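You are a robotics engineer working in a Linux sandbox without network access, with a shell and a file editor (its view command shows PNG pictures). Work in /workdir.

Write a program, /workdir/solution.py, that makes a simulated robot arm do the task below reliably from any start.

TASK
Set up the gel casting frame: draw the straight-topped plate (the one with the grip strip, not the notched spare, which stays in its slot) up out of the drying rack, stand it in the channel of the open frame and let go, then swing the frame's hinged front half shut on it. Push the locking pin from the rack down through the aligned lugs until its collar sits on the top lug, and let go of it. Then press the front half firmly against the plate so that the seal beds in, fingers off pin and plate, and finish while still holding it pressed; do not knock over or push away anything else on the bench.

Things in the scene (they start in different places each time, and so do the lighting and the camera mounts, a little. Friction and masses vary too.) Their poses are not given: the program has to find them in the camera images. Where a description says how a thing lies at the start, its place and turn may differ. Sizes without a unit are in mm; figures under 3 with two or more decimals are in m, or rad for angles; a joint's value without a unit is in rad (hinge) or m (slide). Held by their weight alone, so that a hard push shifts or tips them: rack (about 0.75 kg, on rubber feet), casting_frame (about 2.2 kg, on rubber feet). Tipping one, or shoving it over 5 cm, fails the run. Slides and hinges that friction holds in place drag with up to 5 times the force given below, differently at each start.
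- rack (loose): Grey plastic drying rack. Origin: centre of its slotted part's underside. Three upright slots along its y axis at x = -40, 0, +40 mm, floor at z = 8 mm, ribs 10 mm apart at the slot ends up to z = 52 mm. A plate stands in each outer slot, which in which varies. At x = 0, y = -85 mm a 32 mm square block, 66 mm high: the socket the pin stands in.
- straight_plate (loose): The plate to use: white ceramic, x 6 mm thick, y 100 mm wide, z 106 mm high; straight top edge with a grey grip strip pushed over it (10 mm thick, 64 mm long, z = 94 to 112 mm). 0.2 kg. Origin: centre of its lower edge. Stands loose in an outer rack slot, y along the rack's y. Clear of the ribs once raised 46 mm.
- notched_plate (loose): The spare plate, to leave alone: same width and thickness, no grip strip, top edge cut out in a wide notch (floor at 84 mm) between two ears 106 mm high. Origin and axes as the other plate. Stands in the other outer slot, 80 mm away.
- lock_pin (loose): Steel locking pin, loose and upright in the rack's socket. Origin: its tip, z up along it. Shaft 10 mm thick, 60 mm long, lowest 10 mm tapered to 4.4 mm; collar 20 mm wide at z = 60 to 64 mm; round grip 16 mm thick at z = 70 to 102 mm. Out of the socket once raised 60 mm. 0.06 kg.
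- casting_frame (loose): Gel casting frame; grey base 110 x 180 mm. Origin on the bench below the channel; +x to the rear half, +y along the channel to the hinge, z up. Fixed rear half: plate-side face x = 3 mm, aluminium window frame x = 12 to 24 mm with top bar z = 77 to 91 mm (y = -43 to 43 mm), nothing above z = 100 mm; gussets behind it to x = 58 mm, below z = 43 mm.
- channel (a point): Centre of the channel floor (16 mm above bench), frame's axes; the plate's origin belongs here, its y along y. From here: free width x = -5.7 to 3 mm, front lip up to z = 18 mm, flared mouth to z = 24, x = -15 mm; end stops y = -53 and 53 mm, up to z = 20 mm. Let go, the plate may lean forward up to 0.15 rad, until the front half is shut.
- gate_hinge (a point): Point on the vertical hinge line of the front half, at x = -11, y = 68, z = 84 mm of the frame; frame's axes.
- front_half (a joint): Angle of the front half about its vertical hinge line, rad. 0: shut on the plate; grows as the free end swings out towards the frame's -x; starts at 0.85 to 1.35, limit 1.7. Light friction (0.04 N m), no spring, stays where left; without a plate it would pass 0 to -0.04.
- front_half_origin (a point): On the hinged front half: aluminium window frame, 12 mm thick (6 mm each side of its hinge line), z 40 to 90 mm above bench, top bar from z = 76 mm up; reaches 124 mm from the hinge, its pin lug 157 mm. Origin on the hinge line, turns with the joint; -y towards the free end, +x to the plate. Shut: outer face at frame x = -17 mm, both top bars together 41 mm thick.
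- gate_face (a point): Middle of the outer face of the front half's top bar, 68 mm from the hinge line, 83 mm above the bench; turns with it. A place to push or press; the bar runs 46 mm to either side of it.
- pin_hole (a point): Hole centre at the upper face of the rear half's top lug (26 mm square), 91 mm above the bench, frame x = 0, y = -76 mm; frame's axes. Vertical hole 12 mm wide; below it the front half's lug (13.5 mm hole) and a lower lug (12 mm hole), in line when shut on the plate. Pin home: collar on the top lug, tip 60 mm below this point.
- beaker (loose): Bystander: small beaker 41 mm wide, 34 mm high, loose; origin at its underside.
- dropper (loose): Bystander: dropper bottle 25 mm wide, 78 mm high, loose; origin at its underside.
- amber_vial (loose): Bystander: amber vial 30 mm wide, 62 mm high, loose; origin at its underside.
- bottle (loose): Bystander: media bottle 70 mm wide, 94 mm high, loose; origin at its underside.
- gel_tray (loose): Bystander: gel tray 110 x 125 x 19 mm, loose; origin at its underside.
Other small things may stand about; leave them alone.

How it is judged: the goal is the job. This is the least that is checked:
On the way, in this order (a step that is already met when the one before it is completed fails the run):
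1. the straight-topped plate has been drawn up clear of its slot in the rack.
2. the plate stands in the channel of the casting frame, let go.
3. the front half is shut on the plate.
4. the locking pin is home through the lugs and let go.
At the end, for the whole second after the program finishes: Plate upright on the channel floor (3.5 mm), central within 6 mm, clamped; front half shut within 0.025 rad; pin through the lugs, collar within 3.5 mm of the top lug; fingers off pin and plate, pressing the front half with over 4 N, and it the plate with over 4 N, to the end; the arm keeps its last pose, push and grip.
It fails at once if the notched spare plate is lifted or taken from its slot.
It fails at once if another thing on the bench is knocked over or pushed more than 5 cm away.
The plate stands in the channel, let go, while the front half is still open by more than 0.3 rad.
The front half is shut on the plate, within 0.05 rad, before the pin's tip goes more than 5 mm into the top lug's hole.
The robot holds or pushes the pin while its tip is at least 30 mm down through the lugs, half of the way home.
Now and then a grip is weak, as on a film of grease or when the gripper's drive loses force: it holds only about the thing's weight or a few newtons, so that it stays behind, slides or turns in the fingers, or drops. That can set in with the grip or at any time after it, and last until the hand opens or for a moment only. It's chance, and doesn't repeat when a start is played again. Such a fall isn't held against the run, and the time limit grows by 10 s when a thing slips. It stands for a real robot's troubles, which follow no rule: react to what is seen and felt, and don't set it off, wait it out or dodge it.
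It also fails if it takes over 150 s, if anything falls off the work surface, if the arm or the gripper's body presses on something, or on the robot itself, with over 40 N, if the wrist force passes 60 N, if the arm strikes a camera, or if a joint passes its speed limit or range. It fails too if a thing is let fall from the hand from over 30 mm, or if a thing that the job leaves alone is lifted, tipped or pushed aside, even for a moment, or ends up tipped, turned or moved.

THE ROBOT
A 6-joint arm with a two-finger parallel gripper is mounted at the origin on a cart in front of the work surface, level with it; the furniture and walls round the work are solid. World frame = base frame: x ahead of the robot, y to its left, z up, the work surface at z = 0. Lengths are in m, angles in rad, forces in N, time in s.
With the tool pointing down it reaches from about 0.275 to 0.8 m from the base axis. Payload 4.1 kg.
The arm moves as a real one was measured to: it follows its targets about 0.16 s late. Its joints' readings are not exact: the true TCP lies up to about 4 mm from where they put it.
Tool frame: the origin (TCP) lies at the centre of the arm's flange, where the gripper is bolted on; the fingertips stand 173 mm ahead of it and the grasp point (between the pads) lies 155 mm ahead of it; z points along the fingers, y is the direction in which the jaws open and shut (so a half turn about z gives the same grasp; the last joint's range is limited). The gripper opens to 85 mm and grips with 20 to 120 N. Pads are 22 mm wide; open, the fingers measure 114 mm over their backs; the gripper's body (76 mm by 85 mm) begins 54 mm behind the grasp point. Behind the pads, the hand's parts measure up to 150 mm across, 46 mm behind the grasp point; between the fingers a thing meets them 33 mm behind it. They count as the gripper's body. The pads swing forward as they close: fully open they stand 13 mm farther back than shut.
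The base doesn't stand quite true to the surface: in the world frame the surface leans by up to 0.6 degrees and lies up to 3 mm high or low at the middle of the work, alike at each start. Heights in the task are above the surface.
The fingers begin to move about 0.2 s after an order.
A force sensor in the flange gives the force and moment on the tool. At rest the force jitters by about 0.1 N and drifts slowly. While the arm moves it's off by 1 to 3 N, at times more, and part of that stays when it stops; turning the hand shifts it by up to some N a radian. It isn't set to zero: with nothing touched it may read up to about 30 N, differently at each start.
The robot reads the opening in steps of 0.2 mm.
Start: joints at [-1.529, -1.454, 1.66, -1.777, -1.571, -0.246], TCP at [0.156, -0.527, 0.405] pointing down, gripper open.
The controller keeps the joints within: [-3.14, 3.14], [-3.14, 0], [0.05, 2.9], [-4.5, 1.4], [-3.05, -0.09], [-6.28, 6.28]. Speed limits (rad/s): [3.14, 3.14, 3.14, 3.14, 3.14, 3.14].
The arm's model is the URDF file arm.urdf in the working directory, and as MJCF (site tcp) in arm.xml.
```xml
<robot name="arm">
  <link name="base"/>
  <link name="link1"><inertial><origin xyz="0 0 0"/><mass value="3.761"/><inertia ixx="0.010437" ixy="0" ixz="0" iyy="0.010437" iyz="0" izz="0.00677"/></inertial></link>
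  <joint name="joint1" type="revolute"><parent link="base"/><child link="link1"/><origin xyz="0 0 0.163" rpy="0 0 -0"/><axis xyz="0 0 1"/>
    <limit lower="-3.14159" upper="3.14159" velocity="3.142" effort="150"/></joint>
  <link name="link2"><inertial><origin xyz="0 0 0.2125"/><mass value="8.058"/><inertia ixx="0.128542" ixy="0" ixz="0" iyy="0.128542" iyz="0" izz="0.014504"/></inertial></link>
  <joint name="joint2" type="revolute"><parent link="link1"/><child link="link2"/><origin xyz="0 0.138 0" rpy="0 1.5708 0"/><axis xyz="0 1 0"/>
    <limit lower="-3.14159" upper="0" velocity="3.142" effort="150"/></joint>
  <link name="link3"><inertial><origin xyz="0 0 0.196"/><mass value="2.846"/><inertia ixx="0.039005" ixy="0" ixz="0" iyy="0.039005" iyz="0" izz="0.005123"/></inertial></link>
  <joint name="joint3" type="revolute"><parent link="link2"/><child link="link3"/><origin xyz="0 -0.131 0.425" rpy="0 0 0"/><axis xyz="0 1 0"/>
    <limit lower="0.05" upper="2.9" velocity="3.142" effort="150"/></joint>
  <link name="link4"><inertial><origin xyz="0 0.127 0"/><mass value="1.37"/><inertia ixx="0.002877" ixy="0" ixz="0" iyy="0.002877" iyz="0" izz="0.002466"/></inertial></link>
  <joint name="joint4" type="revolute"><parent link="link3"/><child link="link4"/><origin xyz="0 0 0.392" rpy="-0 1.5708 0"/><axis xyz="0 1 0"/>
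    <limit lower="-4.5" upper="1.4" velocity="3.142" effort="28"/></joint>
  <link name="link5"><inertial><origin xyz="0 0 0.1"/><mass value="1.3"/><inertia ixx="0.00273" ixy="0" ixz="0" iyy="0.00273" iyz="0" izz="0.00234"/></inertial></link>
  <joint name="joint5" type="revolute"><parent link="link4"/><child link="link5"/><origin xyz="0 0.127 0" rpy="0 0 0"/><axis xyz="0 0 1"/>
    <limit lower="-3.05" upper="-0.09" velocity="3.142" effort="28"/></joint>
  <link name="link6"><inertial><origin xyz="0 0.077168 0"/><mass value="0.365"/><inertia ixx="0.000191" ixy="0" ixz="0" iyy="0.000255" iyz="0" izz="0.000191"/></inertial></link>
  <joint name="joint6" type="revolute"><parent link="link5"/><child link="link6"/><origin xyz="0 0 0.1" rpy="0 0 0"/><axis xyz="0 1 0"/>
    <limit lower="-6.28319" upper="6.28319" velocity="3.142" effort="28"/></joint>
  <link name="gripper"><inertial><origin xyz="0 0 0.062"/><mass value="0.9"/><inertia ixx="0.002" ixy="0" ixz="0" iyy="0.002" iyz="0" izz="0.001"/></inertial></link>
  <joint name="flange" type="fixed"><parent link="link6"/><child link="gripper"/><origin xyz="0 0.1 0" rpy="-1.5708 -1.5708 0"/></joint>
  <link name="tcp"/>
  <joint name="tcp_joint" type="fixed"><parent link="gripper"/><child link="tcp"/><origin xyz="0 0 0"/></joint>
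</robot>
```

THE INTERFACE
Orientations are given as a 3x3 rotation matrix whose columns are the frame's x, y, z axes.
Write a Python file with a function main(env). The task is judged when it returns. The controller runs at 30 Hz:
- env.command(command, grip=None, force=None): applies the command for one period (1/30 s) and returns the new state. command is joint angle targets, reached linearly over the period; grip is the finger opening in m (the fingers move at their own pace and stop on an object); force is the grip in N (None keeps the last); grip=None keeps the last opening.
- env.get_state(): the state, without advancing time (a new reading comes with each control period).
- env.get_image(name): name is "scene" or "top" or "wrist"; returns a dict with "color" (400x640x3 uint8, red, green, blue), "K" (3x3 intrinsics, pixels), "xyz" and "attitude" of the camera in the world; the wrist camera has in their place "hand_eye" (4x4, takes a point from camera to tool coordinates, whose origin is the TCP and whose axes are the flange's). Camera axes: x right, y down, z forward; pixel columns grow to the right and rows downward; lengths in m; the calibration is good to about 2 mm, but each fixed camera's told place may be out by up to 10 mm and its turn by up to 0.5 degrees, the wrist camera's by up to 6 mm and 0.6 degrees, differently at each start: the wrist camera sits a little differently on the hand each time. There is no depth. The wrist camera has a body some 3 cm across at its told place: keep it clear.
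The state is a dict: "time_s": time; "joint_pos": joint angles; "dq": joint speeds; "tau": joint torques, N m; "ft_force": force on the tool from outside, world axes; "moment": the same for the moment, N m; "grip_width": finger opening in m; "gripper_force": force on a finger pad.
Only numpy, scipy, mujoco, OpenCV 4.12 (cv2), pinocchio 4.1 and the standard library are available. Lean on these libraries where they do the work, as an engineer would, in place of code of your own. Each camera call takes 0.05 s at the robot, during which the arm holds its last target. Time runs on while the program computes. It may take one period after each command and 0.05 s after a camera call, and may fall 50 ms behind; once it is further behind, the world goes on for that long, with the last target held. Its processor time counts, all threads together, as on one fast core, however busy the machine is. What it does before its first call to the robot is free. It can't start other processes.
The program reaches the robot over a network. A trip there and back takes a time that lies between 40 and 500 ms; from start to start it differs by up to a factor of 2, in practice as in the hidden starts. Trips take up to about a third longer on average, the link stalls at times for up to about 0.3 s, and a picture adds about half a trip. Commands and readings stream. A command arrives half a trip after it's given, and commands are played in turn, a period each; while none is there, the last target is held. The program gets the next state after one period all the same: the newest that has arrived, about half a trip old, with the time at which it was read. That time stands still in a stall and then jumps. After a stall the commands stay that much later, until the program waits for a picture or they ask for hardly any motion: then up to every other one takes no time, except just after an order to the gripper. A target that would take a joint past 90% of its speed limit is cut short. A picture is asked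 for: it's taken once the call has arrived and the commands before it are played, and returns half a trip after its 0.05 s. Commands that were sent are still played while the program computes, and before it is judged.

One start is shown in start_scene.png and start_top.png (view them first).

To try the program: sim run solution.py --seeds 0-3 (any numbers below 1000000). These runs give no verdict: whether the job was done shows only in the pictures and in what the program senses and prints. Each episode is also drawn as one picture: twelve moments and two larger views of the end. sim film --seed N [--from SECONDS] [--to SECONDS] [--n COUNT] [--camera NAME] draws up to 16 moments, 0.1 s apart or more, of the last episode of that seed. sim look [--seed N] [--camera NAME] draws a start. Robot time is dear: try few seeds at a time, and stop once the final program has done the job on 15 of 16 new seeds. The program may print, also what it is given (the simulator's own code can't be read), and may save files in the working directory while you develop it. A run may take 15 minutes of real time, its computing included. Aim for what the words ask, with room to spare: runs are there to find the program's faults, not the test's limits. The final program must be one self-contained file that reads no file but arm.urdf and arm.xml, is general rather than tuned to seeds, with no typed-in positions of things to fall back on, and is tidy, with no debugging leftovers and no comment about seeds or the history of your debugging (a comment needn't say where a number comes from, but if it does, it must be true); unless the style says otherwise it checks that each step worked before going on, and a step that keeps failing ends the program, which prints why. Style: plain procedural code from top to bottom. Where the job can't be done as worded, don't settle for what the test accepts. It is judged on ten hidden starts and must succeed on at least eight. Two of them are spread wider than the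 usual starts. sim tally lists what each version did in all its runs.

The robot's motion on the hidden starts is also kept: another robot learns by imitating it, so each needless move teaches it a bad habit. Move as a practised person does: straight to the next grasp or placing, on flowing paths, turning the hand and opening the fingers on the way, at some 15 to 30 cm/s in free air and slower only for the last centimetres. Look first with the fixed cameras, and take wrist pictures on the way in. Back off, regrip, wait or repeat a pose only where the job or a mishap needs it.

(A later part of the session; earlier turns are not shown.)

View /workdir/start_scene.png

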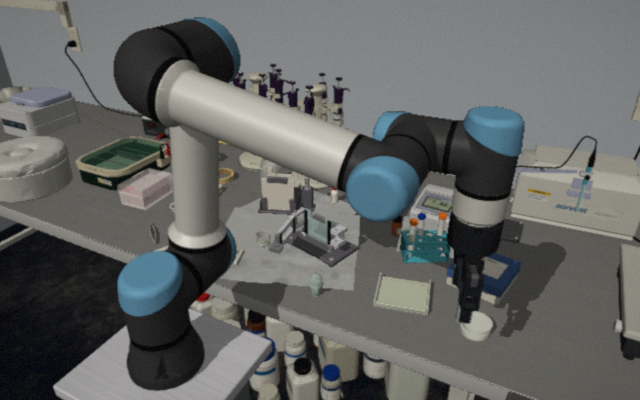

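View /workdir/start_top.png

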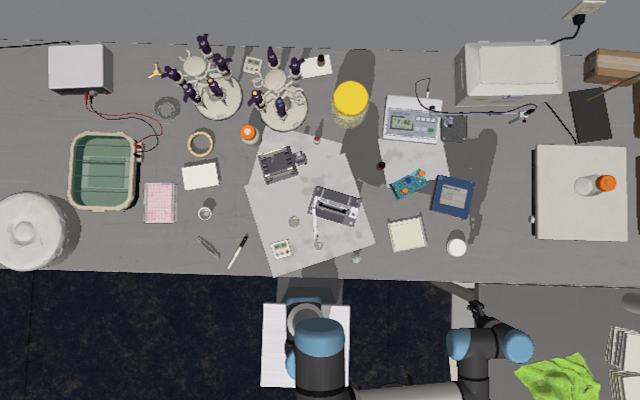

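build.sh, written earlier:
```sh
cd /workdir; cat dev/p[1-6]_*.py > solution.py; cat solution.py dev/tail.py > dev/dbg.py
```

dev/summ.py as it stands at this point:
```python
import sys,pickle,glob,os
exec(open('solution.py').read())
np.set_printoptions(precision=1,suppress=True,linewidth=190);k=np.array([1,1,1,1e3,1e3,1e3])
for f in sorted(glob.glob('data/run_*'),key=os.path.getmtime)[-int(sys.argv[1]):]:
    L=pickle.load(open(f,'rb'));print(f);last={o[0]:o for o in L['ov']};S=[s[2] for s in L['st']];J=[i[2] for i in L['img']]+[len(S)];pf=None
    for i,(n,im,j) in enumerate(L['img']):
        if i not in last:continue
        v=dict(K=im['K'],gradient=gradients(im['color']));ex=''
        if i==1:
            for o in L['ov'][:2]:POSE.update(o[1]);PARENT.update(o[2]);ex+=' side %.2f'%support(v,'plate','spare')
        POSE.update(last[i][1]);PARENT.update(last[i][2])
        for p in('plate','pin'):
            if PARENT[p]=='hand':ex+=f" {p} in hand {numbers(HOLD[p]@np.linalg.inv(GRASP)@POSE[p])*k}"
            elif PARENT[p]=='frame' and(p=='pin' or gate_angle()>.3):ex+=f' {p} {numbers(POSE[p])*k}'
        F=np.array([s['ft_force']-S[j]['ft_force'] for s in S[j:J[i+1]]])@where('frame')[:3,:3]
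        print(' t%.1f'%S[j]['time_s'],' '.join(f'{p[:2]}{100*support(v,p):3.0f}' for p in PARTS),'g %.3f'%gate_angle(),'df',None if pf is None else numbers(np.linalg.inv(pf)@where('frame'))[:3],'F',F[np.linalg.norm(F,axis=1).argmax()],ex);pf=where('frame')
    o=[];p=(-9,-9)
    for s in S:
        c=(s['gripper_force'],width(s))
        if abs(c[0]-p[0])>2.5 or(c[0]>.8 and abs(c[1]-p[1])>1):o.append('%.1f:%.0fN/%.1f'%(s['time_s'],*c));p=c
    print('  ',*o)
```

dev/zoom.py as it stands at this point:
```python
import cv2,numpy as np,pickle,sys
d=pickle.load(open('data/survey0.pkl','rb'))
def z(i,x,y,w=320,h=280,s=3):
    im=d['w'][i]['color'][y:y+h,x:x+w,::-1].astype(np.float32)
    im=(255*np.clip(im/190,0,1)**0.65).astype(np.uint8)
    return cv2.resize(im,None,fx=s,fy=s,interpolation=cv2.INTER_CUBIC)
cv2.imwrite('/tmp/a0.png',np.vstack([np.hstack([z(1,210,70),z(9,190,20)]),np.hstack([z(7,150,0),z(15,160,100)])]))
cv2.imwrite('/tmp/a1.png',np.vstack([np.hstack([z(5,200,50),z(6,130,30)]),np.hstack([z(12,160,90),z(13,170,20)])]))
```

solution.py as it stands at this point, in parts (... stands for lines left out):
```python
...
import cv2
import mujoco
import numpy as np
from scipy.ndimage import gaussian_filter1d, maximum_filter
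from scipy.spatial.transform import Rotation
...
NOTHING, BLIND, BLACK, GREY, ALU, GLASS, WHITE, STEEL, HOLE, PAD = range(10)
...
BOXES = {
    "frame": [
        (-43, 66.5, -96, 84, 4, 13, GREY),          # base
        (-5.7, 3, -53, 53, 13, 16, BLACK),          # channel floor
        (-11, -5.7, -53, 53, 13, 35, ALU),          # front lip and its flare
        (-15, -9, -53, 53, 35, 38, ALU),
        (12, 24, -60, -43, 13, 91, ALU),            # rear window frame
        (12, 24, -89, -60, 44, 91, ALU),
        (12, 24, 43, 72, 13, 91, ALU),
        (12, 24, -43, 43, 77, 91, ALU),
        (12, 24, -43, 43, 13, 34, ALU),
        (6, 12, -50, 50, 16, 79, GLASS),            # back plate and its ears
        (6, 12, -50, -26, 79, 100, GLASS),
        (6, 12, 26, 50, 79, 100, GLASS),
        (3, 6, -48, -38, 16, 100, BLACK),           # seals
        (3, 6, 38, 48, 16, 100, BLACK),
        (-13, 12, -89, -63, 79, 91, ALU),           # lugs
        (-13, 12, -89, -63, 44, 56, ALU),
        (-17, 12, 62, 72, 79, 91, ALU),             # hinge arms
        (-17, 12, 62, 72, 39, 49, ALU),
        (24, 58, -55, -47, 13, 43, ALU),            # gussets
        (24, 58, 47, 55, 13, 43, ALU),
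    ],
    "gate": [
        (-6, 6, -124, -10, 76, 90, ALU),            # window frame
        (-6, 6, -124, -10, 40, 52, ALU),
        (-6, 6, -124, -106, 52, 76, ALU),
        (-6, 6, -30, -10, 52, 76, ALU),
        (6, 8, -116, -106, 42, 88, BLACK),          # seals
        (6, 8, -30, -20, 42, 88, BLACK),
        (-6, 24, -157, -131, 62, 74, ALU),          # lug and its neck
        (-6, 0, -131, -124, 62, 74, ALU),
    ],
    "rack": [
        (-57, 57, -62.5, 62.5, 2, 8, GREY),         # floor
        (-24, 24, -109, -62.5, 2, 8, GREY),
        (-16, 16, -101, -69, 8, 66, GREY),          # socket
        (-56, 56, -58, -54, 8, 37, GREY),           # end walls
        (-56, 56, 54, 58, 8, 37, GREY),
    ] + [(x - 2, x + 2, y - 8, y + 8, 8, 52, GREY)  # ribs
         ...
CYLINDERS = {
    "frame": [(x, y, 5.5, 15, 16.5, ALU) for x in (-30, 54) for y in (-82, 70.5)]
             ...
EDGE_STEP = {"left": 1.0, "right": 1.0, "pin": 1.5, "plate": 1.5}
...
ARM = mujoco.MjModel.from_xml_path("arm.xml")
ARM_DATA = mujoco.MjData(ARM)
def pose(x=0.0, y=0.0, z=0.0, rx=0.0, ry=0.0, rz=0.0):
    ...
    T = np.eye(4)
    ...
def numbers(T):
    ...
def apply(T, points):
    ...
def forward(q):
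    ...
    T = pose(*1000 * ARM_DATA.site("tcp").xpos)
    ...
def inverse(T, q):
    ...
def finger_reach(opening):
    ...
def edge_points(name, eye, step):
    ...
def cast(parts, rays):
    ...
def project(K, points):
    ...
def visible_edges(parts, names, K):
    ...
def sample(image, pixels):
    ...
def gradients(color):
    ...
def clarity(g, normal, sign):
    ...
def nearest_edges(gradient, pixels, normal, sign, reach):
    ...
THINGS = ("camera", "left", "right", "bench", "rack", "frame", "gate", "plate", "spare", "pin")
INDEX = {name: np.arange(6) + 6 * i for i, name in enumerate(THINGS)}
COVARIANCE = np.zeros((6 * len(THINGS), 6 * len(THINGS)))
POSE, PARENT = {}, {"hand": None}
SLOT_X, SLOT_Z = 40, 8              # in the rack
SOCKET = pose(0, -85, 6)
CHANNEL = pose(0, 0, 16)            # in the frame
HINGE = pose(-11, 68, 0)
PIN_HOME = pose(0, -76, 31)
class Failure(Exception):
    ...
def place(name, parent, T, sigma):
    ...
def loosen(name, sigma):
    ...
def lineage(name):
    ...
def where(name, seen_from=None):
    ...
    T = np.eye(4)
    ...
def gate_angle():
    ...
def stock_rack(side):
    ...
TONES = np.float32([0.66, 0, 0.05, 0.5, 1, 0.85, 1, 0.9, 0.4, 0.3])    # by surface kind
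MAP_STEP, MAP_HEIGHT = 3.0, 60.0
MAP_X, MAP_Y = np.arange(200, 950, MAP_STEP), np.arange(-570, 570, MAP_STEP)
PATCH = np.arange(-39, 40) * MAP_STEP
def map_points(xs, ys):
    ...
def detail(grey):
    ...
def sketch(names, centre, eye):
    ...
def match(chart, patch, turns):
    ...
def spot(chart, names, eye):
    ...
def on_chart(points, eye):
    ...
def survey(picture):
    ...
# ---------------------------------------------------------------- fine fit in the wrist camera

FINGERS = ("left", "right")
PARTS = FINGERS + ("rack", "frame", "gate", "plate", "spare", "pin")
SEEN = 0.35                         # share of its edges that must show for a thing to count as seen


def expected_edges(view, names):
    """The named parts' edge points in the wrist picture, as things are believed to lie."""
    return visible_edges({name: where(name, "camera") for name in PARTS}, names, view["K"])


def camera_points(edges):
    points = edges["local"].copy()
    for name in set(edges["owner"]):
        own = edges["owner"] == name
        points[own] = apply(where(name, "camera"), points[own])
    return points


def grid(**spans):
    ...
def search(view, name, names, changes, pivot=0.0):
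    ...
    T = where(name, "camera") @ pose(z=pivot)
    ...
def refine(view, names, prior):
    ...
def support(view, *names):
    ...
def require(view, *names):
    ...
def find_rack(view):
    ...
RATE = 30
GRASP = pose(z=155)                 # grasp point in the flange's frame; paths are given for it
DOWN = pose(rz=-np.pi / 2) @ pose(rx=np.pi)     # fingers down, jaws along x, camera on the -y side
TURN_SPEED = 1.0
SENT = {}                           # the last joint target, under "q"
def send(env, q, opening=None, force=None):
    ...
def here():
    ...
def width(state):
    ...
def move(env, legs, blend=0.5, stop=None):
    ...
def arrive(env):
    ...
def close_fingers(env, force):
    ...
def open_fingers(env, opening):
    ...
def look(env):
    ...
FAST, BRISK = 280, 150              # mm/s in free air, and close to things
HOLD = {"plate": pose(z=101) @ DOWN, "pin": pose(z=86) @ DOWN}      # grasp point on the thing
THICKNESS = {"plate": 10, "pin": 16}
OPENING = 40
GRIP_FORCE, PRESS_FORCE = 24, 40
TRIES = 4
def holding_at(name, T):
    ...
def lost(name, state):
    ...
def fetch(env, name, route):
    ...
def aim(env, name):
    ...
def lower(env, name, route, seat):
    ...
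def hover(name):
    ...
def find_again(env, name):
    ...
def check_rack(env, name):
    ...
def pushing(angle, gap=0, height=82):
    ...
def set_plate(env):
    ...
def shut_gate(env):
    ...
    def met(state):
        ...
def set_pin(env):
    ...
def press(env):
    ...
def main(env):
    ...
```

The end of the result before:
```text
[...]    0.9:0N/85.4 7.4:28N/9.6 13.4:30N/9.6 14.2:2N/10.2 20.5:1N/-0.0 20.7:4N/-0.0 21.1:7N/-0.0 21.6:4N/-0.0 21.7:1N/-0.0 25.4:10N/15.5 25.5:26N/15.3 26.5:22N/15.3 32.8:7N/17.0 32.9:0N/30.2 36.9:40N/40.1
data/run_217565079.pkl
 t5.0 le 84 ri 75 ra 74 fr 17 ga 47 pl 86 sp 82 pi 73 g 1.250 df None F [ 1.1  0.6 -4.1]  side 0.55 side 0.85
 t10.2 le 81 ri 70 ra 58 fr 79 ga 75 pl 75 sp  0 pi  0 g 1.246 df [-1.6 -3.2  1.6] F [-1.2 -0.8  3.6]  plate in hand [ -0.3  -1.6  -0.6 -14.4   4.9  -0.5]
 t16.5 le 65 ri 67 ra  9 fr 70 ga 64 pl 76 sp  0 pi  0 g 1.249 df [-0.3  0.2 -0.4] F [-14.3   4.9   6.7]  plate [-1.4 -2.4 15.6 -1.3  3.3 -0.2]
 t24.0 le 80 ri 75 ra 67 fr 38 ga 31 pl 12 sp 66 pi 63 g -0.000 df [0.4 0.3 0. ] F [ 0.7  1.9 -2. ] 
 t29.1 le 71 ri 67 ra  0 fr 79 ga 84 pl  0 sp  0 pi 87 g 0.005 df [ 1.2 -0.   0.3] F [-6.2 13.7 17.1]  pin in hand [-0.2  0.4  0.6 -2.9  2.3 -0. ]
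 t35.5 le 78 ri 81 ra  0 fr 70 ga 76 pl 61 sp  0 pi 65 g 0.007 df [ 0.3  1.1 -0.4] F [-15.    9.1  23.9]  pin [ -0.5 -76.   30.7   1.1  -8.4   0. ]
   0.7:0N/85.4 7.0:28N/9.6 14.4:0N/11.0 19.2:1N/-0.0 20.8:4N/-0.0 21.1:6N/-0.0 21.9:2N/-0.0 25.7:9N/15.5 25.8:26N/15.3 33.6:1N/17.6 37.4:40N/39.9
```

```bash
cd /workdir; cat > dev/cont.py <<'E'
import sys,pickle,glob,os
exec(open('solution.py').read())
np.set_printoptions(precision=1,suppress=True,linewidth=190)
for f in sorted(glob.glob('data/run_*'),key=os.path.getmtime)[-int(sys.argv[1]):]:
    L=pickle.load(open(f,'rb'));last={o[0]:o for o in L['ov']};S=[s[2] for s in L['st']];J=[i[2] for i in L['img']]+[len(S)];o=[f[9:18]]
    if len(J)!=8:continue
    for i,n in((2,'plate'),(3,'gate'),(5,'pin'),(6,'press')):
        POSE.update(last[i][1]);PARENT.update(last[i][2]);ss=S[J[i]:J[i+1]];R=where('frame')[:3,:3]
        G=pushing(0) if n=='gate' else where('frame')@pose(3.5,0,97.5) if n=='press' else holding_at(n,CHANNEL if n=='plate' else PIN_HOME)
        P=np.array([(forward(s['joint_pos'])@GRASP-G)[:3,3] for s in ss])@R;F=np.array([s['ft_force']-ss[0]['ft_force'] for s in ss])@R;g=np.array([s['gripper_force'] for s in ss])
        if n=='gate':j=np.argmax((g>1.6)&(P[:,0]>-6));o+=['gate %5.1f Fmax %2.0f'%(P[j,0],np.linalg.norm(F,axis=1).max())]
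        elif n=='press':o+=['end',F[-1]]
        else:m=np.argmax(P[:,2]<6);j=np.argmax((F[:,2]-F[m,2]>2.5)&(P[:,2]<6));o+=['| %s %5.1f Fmax %2.0f mid'%(n,P[j,2],F[:,2].max()),F[m]]
    print(*o)
E
python dev/cont.py 11
```

```text
216999331 | plate  -0.7 Fmax  7 mid [ 0.3 -0.1  0.4] gate   1.0 Fmax 15 | pin   0.6 Fmax 11 mid [3.3 1.2 0.3] end [-3.9  1.8  6.1]
217151030 | plate  -1.0 Fmax 11 mid [-0.2 -0.4 -0.6] gate   2.0 Fmax 14 | pin   1.2 Fmax  4 mid [-0.5 -0.   0.6] end [-6.5  1.4  7.9]
217151592 | plate  -2.7 Fmax  6 mid [-0.7  0.2  0.6] gate   1.8 Fmax 18 | pin  -0.3 Fmax  8 mid [-1.2  0.6  0.5] end [-7.4  1.2  6.9]
217153146 | plate  -2.5 Fmax  8 mid [ 1.2 -0.5  0.5] gate   3.1 Fmax 17 | pin  -0.9 Fmax 18 mid [ 1.2  1.3 -0.3] end [-4.3  0.9  5.9]
217154557 | plate  -0.4 Fmax  6 mid [ 0.9 -0.4  0.2] gate   2.8 Fmax 13 | pin  -0.7 Fmax 25 mid [-0.4  0.4 -0. ] end [-2.  -0.1  5.3]
217513950 | plate   0.8 Fmax 20 mid [-1.1 -0.6  0.4] gate   1.3 Fmax 12 | pin   1.8 Fmax 29 mid [-0.7 -0.1  0.7] end [-4.1  1.5  6.8]
217516215 | plate  -1.4 Fmax 17 mid [ 1.2 -0.4  0.8] gate   2.3 Fmax 12 | pin   0.7 Fmax 16 mid [0.5 0.9 0.2] end [-3.6  1.6  5.8]
217518056 | plate  -1.2 Fmax 17 mid [ 0.3 -1.9  0.9] gate   2.3 Fmax 14 | pin  -0.7 Fmax 22 mid [-1.2  2.1  0.3] end [-6.6  0.3  7.4]
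217519107 | plate  -1.6 Fmax 21 mid [ 0.3  0.1 -0.1] gate   2.1 Fmax 14 | pin   1.0 Fmax 22 mid [ 0.2 -0.4  0.2] end [-5.1  0.9  8.8]
217564751 | plate   0.4 Fmax 18 mid [0.  0.1 0. ] gate   1.2 Fmax 17 | pin   1.4 Fmax 22 mid [-1.  -0.5  0.2] end [-6.4  2.4  9.6]
217565079 | plate  -3.2 Fmax  4 mid [ 0.  -0.4  0.3] gate   1.9 Fmax 17 | pin  -2.3 Fmax 17 mid [-1.3  7.9  2.9] end [-8.8  4.  13.4]
```

```bash
cd /workdir; python dev/show.py data/run_217565079.pkl
```

View /tmp/a.png

```text
1 t5.0 left 0.84 right 0.75 rack 0.74 frame 0.17 gate 0.47 plate 0.86 spare 0.82 pin 0.73 | gate 1.250 cam [79.7  5.  32.5] frame [ 495.5 -166.4   -1.1    0.3   -0.4  148.4]
      plate@rack [ 40.8   1.3   8.    0.  -10.1   1.8] pin@rack [  0.1 -85.    6.   -1.7   1.6   0. ]
2 t10.2 left 0.81 right 0.70 rack 0.58 frame 0.79 gate 0.75 plate 0.75 spare 0.00 pin 0.00 | gate 1.246 cam [79.3  4.5 32.3] frame [ 494.4 -169.8    0.5   -6.7   -7.7  147.8]
      plate@hand [ -0.3  -1.6  -0.6 -14.4   4.9  -0.5] pin@rack [  0.2 -85.    6.    0.5   5.1  -0. ]
3 t16.5 left 0.65 right 0.67 rack 0.09 frame 0.70 gate 0.64 plate 0.76 spare 0.00 pin 0.00 | gate 1.249 cam [79.4  4.6 32.2] frame [ 494.1 -169.6    0.    -5.8   -9.3  151.2]
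      plate@frame [-1.4 -2.4 15.6 -1.3  3.3 -0.2] pin@rack [  0.2 -85.    6.    0.3   5.6  -0. ]
4 t24.0 left 0.80 right 0.75 rack 0.67 frame 0.38 gate 0.31 plate 0.12 spare 0.66 pin 0.63 | gate -0.000 cam [79.3  4.5 32.2] frame [ 494.5 -169.3    0.1   -5.2   -9.5  152.7]
      plate@frame [ 0.  -2.4 16.   0.   0.   0. ] pin@rack [  0.2 -85.    6.    0.7   5.5  -0. ]
5 t29.1 left 0.71 right 0.67 rack 0.00 frame 0.79 gate 0.84 plate 0.00 spare 0.00 pin 0.87 | gate 0.005 cam [79.2  4.5 32.2] frame [ 495.7 -169.1    0.4   -6.4  -10.2  154.7]
      plate@frame [ 0.  -2.4 16.   0.   0.   0. ] pin@hand [-0.2  0.4  0.6 -2.9  2.3 -0. ]
6 t35.5 left 0.78 right 0.81 rack 0.00 frame 0.70 gate 0.76 plate 0.61 spare 0.00 pin 0.65 | gate 0.007 cam [79.4  4.5 32.4] frame [ 495.7 -168.     0.    -5.3   -9.   153.5]
      plate@frame [ 0.  -2.4 16.   0.   0.   0. ] pin@frame [ -0.5 -76.   30.7   1.1  -8.4   0. ]
```

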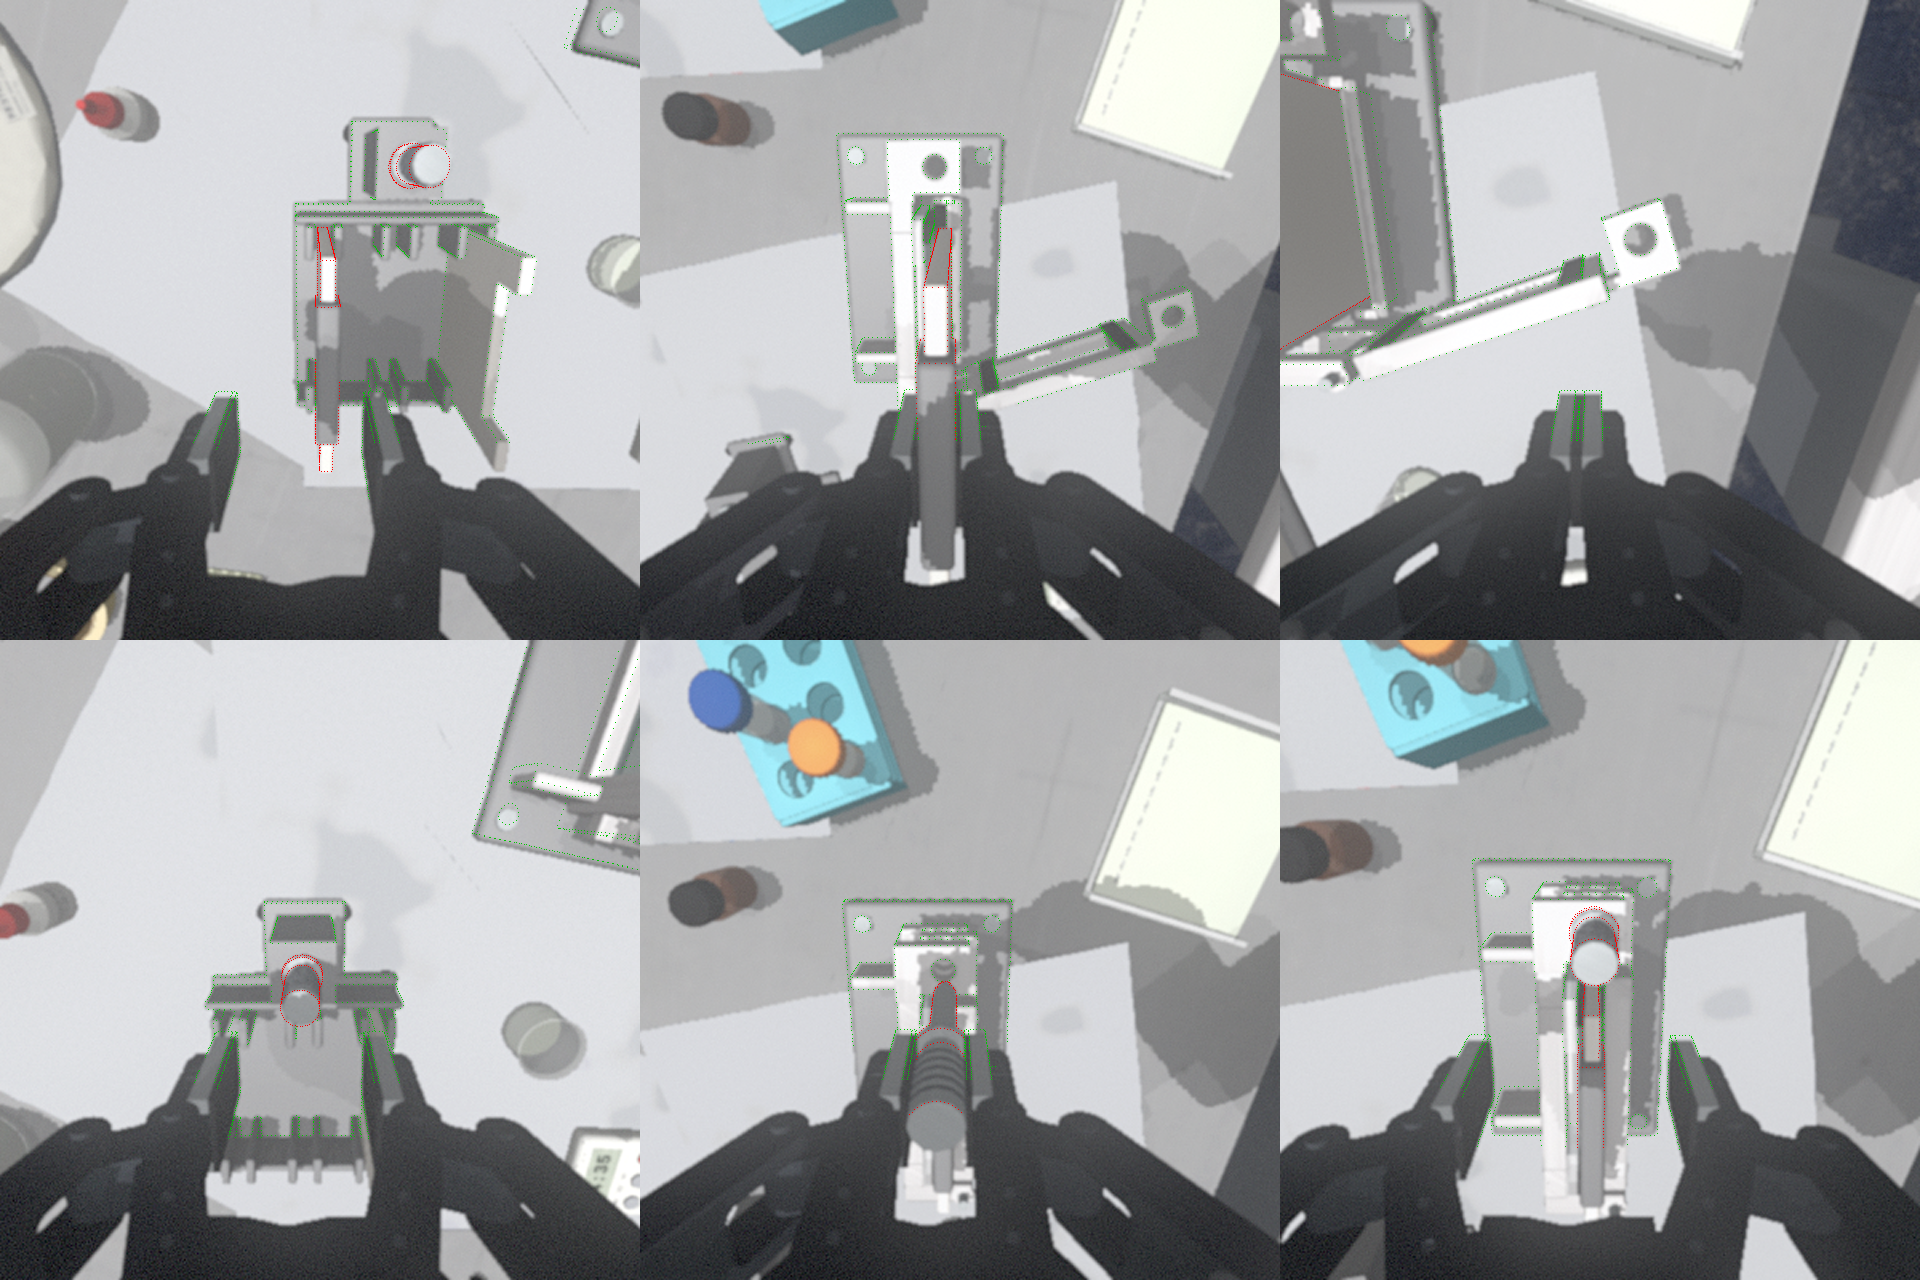

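```bash
cd /workdir; cat > dev/outl.py <<'E'
import pickle
exec(open('solution.py').read())
W=pickle.load(open('data/survey0.pkl','rb'))['w'];K=W[0]['K'];HE=W[0]['hand_eye'].copy();HE[:3,3]*=1000
C=HE@pose(-4.02,-4.43,.94,.00264,.0085,.00072);out=[]
for X in(7,10,13):
    im=np.full((840,660,3),255,np.uint8)
    for a in range(0,70,5):cv2.line(im,(a*12,0),(a*12,840),(220,)*3);cv2.line(im,(0,a*12),(660,a*12),(220,)*3);cv2.putText(im,str(a),(a*12,12),0,.4,0);cv2.putText(im,str(-a),(0,a*12),0,.4,0)
    for i,col in((3,(0,0,255)),(5,(0,160,0)),(14,(255,0,0))):
        g=cv2.resize(cv2.GaussianBlur(np.float32(W[i]['color']).mean(2),None,.6),None,fx=4,fy=4);o=W[i]['st']['grip_width']*1000
        m=(g<(cv2.dilate(g,np.ones((21,21)))+14)/2)&(cv2.erode(g,np.ones((21,21)))<25)|(g<25)
        p=np.vstack(cv2.findContours(np.uint8(m),cv2.RETR_LIST,cv2.CHAIN_APPROX_NONE)[0])[:,0];p=(p+.5)/4-.5
        r=np.c_[(p-K[:2,2])/K[0,0],np.ones(len(p))]@C[:3,:3].T;P=C[:3,3]+r*((X-C[0,3])/r[:,:1])
        for y,z in zip(abs(P[:,1])-o/2,P[:,2]-finger_reach(o)):
            if 0<y<55 and -70<z<0:im[int(-z*12),int(y*12)]=col
    out.append(im)
cv2.imwrite('/tmp/a.png',np.hstack(out))
E
python dev/outl.py
```

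View /tmp/a.png

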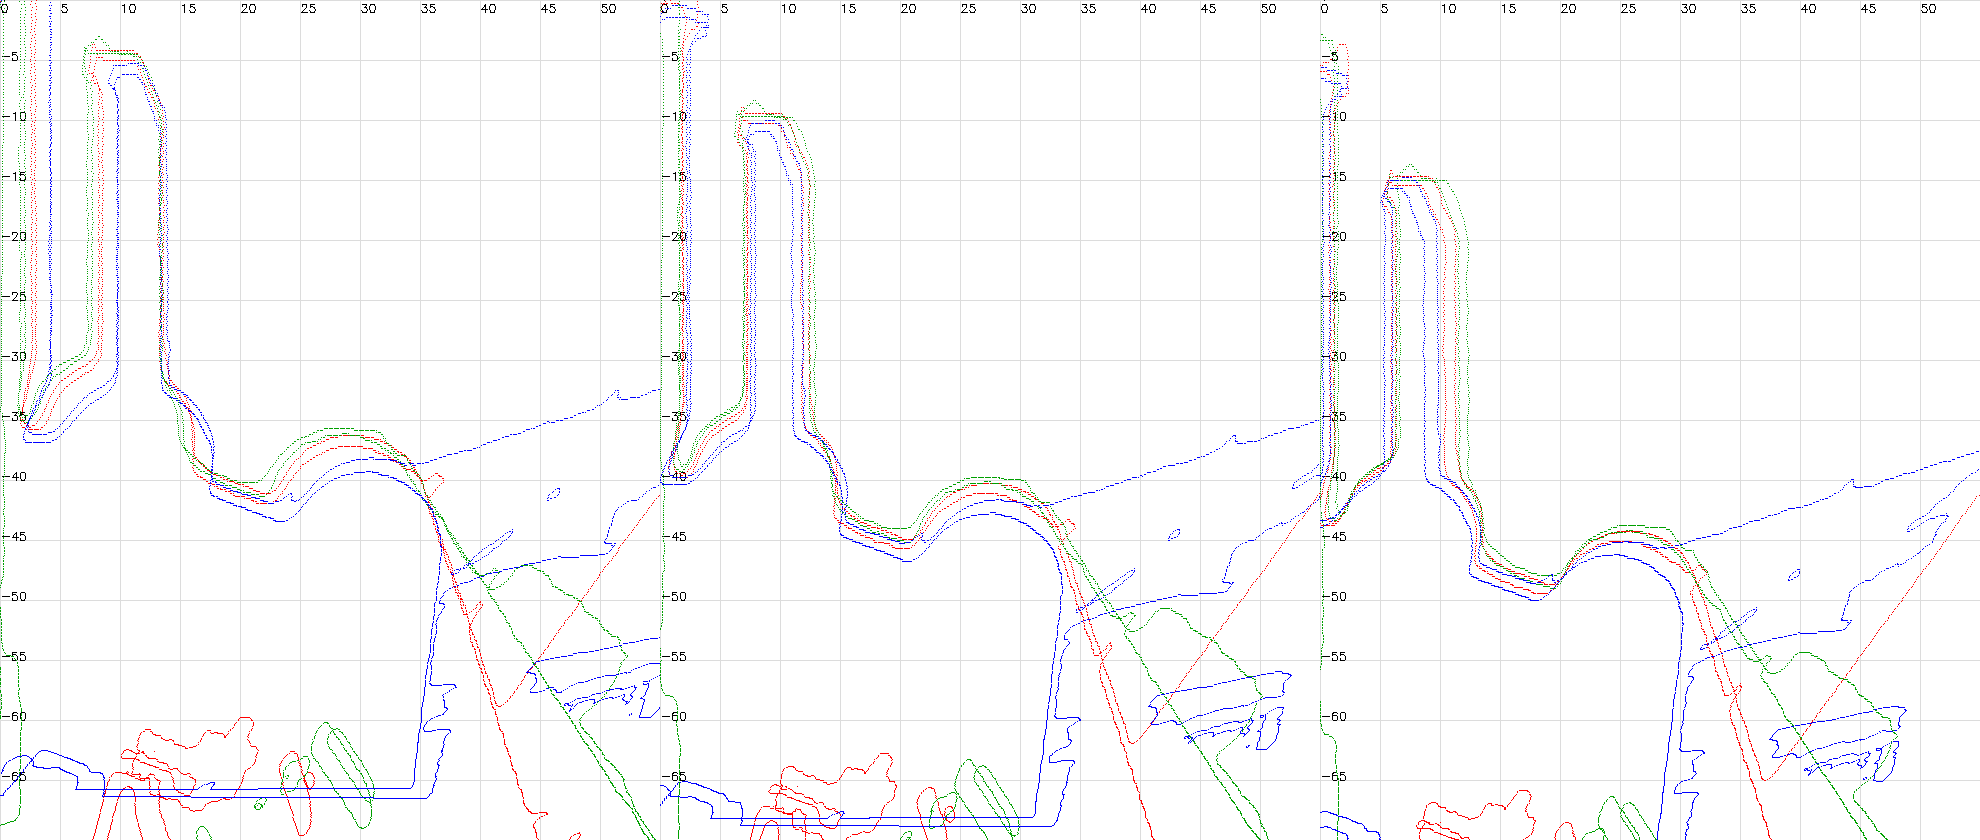

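```bash
cd /workdir; export OMP_NUM_THREADS=1 OPENBLAS_NUM_THREADS=1; cp solution.py /tmp/old.py; python - <<'E'
open('dev/p1_shapes.py','a').write('''
# Outline of a finger's black back and knuckle, on the side that the wrist camera sees.
FINGER_OUTLINE = [
    [(7, 8.5, -4.6), (7, 11.5, -4.6), (7, 13.4, -9), (7, 13.4, -30)],
    [(10, 15.5, -43.8), (10, 20, -45.3)],
    [(10, 22.5, -42.8), (10, 24.5, -41.2), (10, 27.5, -40.5), (10, 30, -41), (10, 32.5, -43.5)],
]
''')
s=open('dev/p4_wrist.py').read()
a=s.index('def expected_edges');b=s.index('def camera_points')
s=s[:a]+'''def finger_outline(view, name):
    """Edge points, as visible_edges gives them, along the outline of that finger."""
    side = 1 if name == "left" else -1
    lines = [np.linspace(a, b, 5) * (side, 1, 1)
             for line in FINGER_OUTLINE for a, b in zip(line, line[1:])]
    along = np.diff(project(view["K"], apply(where(name, "camera"), np.array(lines))), axis=1)
    normal = along.reshape(-1, 2)[:, ::-1] * (-1, 1)
    return {"owner": np.full(len(normal), name),
            "local": np.vstack([(line[1:] + line[:-1]) / 2 for line in lines]),
            "normal": normal / np.linalg.norm(normal, axis=1)[:, None],
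            "weight": np.ones(len(normal)), "sign": np.full(len(normal), -side)}


def expected_edges(view, names):
    """The named parts' edge points in the wrist picture, as things are believed to lie."""
    sets = [visible_edges({name: where(name, "camera") for name in PARTS}, names, view["K"])]
    sets += [finger_outline(view, name) for name in names if name in FINGERS]
    return {key: np.concatenate([edges[key] for edges in sets]) for key in sets[0]}


'''+s[b:]
open('dev/p4_wrist.py','w').write(s)
E
sh dev/build.sh
cat > dev/replay.py <<'E'
import sys,pickle,glob,os
src=open(sys.argv[1]).read()
for r in sys.argv[2:]:
    a,b=r.split('=>');assert a in src,a;src=src.replace(a,b)
exec(src)
np.set_printoptions(precision=1,suppress=True,linewidth=190);R=[]
class E:
    def get_image(s,n):return L['img'][s.i][1]
    def get_state(s):return S[J[s.i]]
    def command(s,*a,**k):return S[J[s.i]]
def at(i):e=E();e.i=i;SENT['q']=L['st'][J[i]][0];return e
for f in sorted(glob.glob('data/run_*'),key=os.path.getmtime):
    L=pickle.load(open(f,'rb'));S=[s[2] for s in L['st']];J=[i[2] for i in L['img']]+[len(S)];POSE.clear();COVARIANCE[:]=0
    if len(J)!=8:continue
    def grab(n,i):
        j=next(j for j in range(J[i],len(S)) if S[j]['gripper_force']>15);place(n,'hand',np.linalg.inv(forward(S[j]['joint_pos']))@where(n),(1,1,.7,.02,.01,.005))
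    def cont(n,i):
        ss=S[J[i]:J[i+1]];F=np.array([s['ft_force'][2] for s in ss]);Z=np.array([forward(s['joint_pos'])[2,3] for s in ss]);m=np.argmax(Z<Z.min()+8);j=np.argmax((F-F[m]>2.5)&(Z<Z.min()+8))
        return apply(np.linalg.inv(where('frame')@(CHANNEL if n=='plate' else PIN_HOME))@forward(ss[j]['joint_pos'])@POSE[n],np.zeros(3))
    survey(L['img'][0][1]);find_rack(look(at(1)));c1=POSE['camera'][:3,3];grab('plate',1);aim(at(2),'plate');a=cont('plate',2)
    place("plate","frame",CHANNEL@pose(-1.3),(1,2,1,.01,.05,.01));v=look(at(3));refine(v,FINGERS+("frame","gate","plate"),dict(POSE))
    ss=S[J[3]:J[4]];P=np.array([(np.linalg.inv(where('frame'))@forward(s['joint_pos'])@GRASP)[0,3] for s in ss]);g=P[np.argmax((np.array([s['gripper_force'] for s in ss])>1.6)&(P>-39))]
    place("gate","frame",HINGE,(0,0,0,0,0,.03));place("plate","frame",CHANNEL,np.zeros(6));check_rack(at(4),'pin');grab('pin',4);aim(at(5),'pin');b=cont('pin',5)
    R.append(np.r_[a,g,b,POSE['camera'][:3,3]-c1,100*support(look(at(5)),*FINGERS)])
    if os.getenv('V'):print(f[9:18],R[-1])
print('mean',np.mean(R,0),'\nsd  ',np.std(R,0).round(2).tolist())
E
python dev/replay.py /tmp/old.py > /tmp/o1 & V=1 python dev/replay.py solution.py >/tmp/o2 & python dev/replay.py solution.py '(0.2, 0.2, 0.3, 0.008=>(0.1, 0.1, 0.15, 0.004' >/tmp/o3 & python dev/replay.py solution.py 'loosen(name, (0, 1, 1, 0.01, 0, 0))=>pass' >/tmp/o4; wait; cat /tmp/o[1-4]
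```

```text
mean [ -1.4   0.1  -0.7 -30.8  -0.1   0.3  -0.1  -0.1  -0.3   0.   84.4] 
sd   [0.11, 0.45, 1.25, 0.6, 0.52, 0.39, 1.24, 0.29, 0.21, 0.43, 5.61]
216999331 [ -1.4   0.8  -1.5 -31.5  -1.7   1.1  -0.6  -0.2  -0.9  -0.1  78.2]
217151030 [ -1.4  -0.   -0.4 -30.5   0.2   0.4   0.4   0.1  -0.5  -0.5  83. ]
217151592 [ -1.3  -0.   -2.  -30.8   0.1   0.3  -0.5  -0.2  -0.1  -0.6  83.3]
217153146 [ -1.5   0.2  -2.3 -29.8   0.    0.3  -1.   -0.3  -0.3  -0.6  80.2]
217154557 [ -1.4  -0.1   1.3 -30.1  -0.    0.2  -0.8  -0.2  -0.4  -0.7  78. ]
217513950 [ -1.3   0.2   0.8 -31.2   0.1   0.3   1.4  -0.1  -0.   -0.4  80. ]
217516215 [ -1.4   0.1  -1.  -30.4   0.1   0.5   0.    0.2   0.1  -0.5  77. ]
217518056 [ -1.1   0.2  -1.2 -30.3   0.1   0.3  -0.8  -0.2  -0.4  -0.4  78. ]
217519107 [ -1.5  -0.1  -0.7 -30.8  -0.1   0.1   0.9  -0.    0.   -0.5  78.7]
217564751 [ -0.8   0.4   0.  -31.6   0.    0.5   0.5   0.3  -0.2  -0.4  79.5]
217565079 [ -1.4   1.1  -3.1 -31.    0.    1.1  -2.7  -0.4  -0.5  -0.4  79.2]
mean [ -1.3   0.2  -0.9 -30.7  -0.1   0.5  -0.3  -0.1  -0.3  -0.5  79.5] 
sd   [0.19, 0.36, 1.25, 0.56, 0.52, 0.32, 1.07, 0.22, 0.28, 0.16, 1.92]
mean [ -1.4   0.3  -0.7 -30.8  -0.1   0.6  -0.4  -0.2  -0.3  -0.2  76.9] 
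sd   [0.21, 0.37, 1.31, 0.57, 0.52, 0.32, 1.12, 0.19, 0.23, 0.12, 2.06]
mean [ -1.3   0.3  -0.6 -30.7  -0.1   0.5  -0.3  -0.1  -0.3  -0.5  79.6] 
sd   [0.2, 0.46, 1.29, 0.56, 0.53, 0.34, 1.1, 0.22, 0.28, 0.16, 2.02]
```

```bash
cd /workdir; export OMP_NUM_THREADS=1 OPENBLAS_NUM_THREADS=1; cat > dev/intr.py <<'E'
# per picture: free frame pose + focal scale + radial distortion
import pickle,glob,os
exec(open('solution.py').read());np.set_printoptions(precision=1,suppress=True,linewidth=190)
for f in sorted(glob.glob('data/run_*'),key=os.path.getmtime):
    L=pickle.load(open(f,'rb'));last={o[0]:o for o in L['ov']};H=np.zeros((2,2));g=np.zeros(2);fi=[]
    for i in(2,3,5,6):
        POSE.update(last[i][1]);PARENT.update(last[i][2]);im=L['img'][i][1];K=im['K'];v=dict(K=K,gradient=gradients(im['color']));e=expected_edges(v,('frame','gate'));X=camera_points(e);px=project(K,X);n=e['normal']
        r,c=nearest_edges(v['gradient'],px,n,e['sign'],1.6);w=c*e['weight']/(1+(r/.8)**2)**2;a=np.c_[n,-(n*X[:,:2]).sum(1)/X[:,2]]*K[0,0]/X[:,2:];rad=((px-K[:2,2])*n).sum(1)
        J=np.c_[rad,rad*((X[:,:2]/X[:,2:])**2).sum(1),a,np.cross(X,a)];A=(J.T*w)@J;b=J.T@(w*r);M=A[:2,2:]@np.linalg.inv(A[2:,2:]);H+=A[:2,:2]-M@A[2:,:2];g+=b[:2]-M@b[2:]
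        o=width(L['st'][L['img'][i][2]][2]);fi.append(POSE['left'][1,3]-POSE['right'][1,3]-o)
    print(f[9:18],100*np.linalg.solve(H,g),np.array(fi),K[0,0])
E
python dev/intr.py
```

```text
216999331 [-0.4 -0.3] [0.3 0.  0.1 0.1] 301.90840807350514
217151030 [0.2 0.4] [0.2 0.2 0.1 0.2] 301.90840807350514
217151592 [-0.3  0.2] [0.2 0.2 0.1 0.1] 301.90840807350514
217153146 [-0.1  0.2] [0.2 0.2 0.1 0. ] 301.90840807350514
217154557 [-0.3  0.1] [0.1 0.2 0.3 0.1] 301.90840807350514
217513950 [-0.6  0.2] [0.2 0.2 0.1 0. ] 301.90840807350514
217516215 [-0.2  0.6] [0.2 0.2 0.1 0.1] 301.90840807350514
217518056 [-0.3  0.2] [0.2 0.2 0.1 0.1] 301.90840807350514
217519107 [-0.4  0.1] [0.2 0.2 0.1 0.1] 301.90840807350514
217564751 [-0.4  0.3] [ 0.2  0.2  0.2 -0. ] 301.90840807350514
217565079 [-0.1  0.1] [0.1 0.3 0.1 0.2] 301.90840807350514
```

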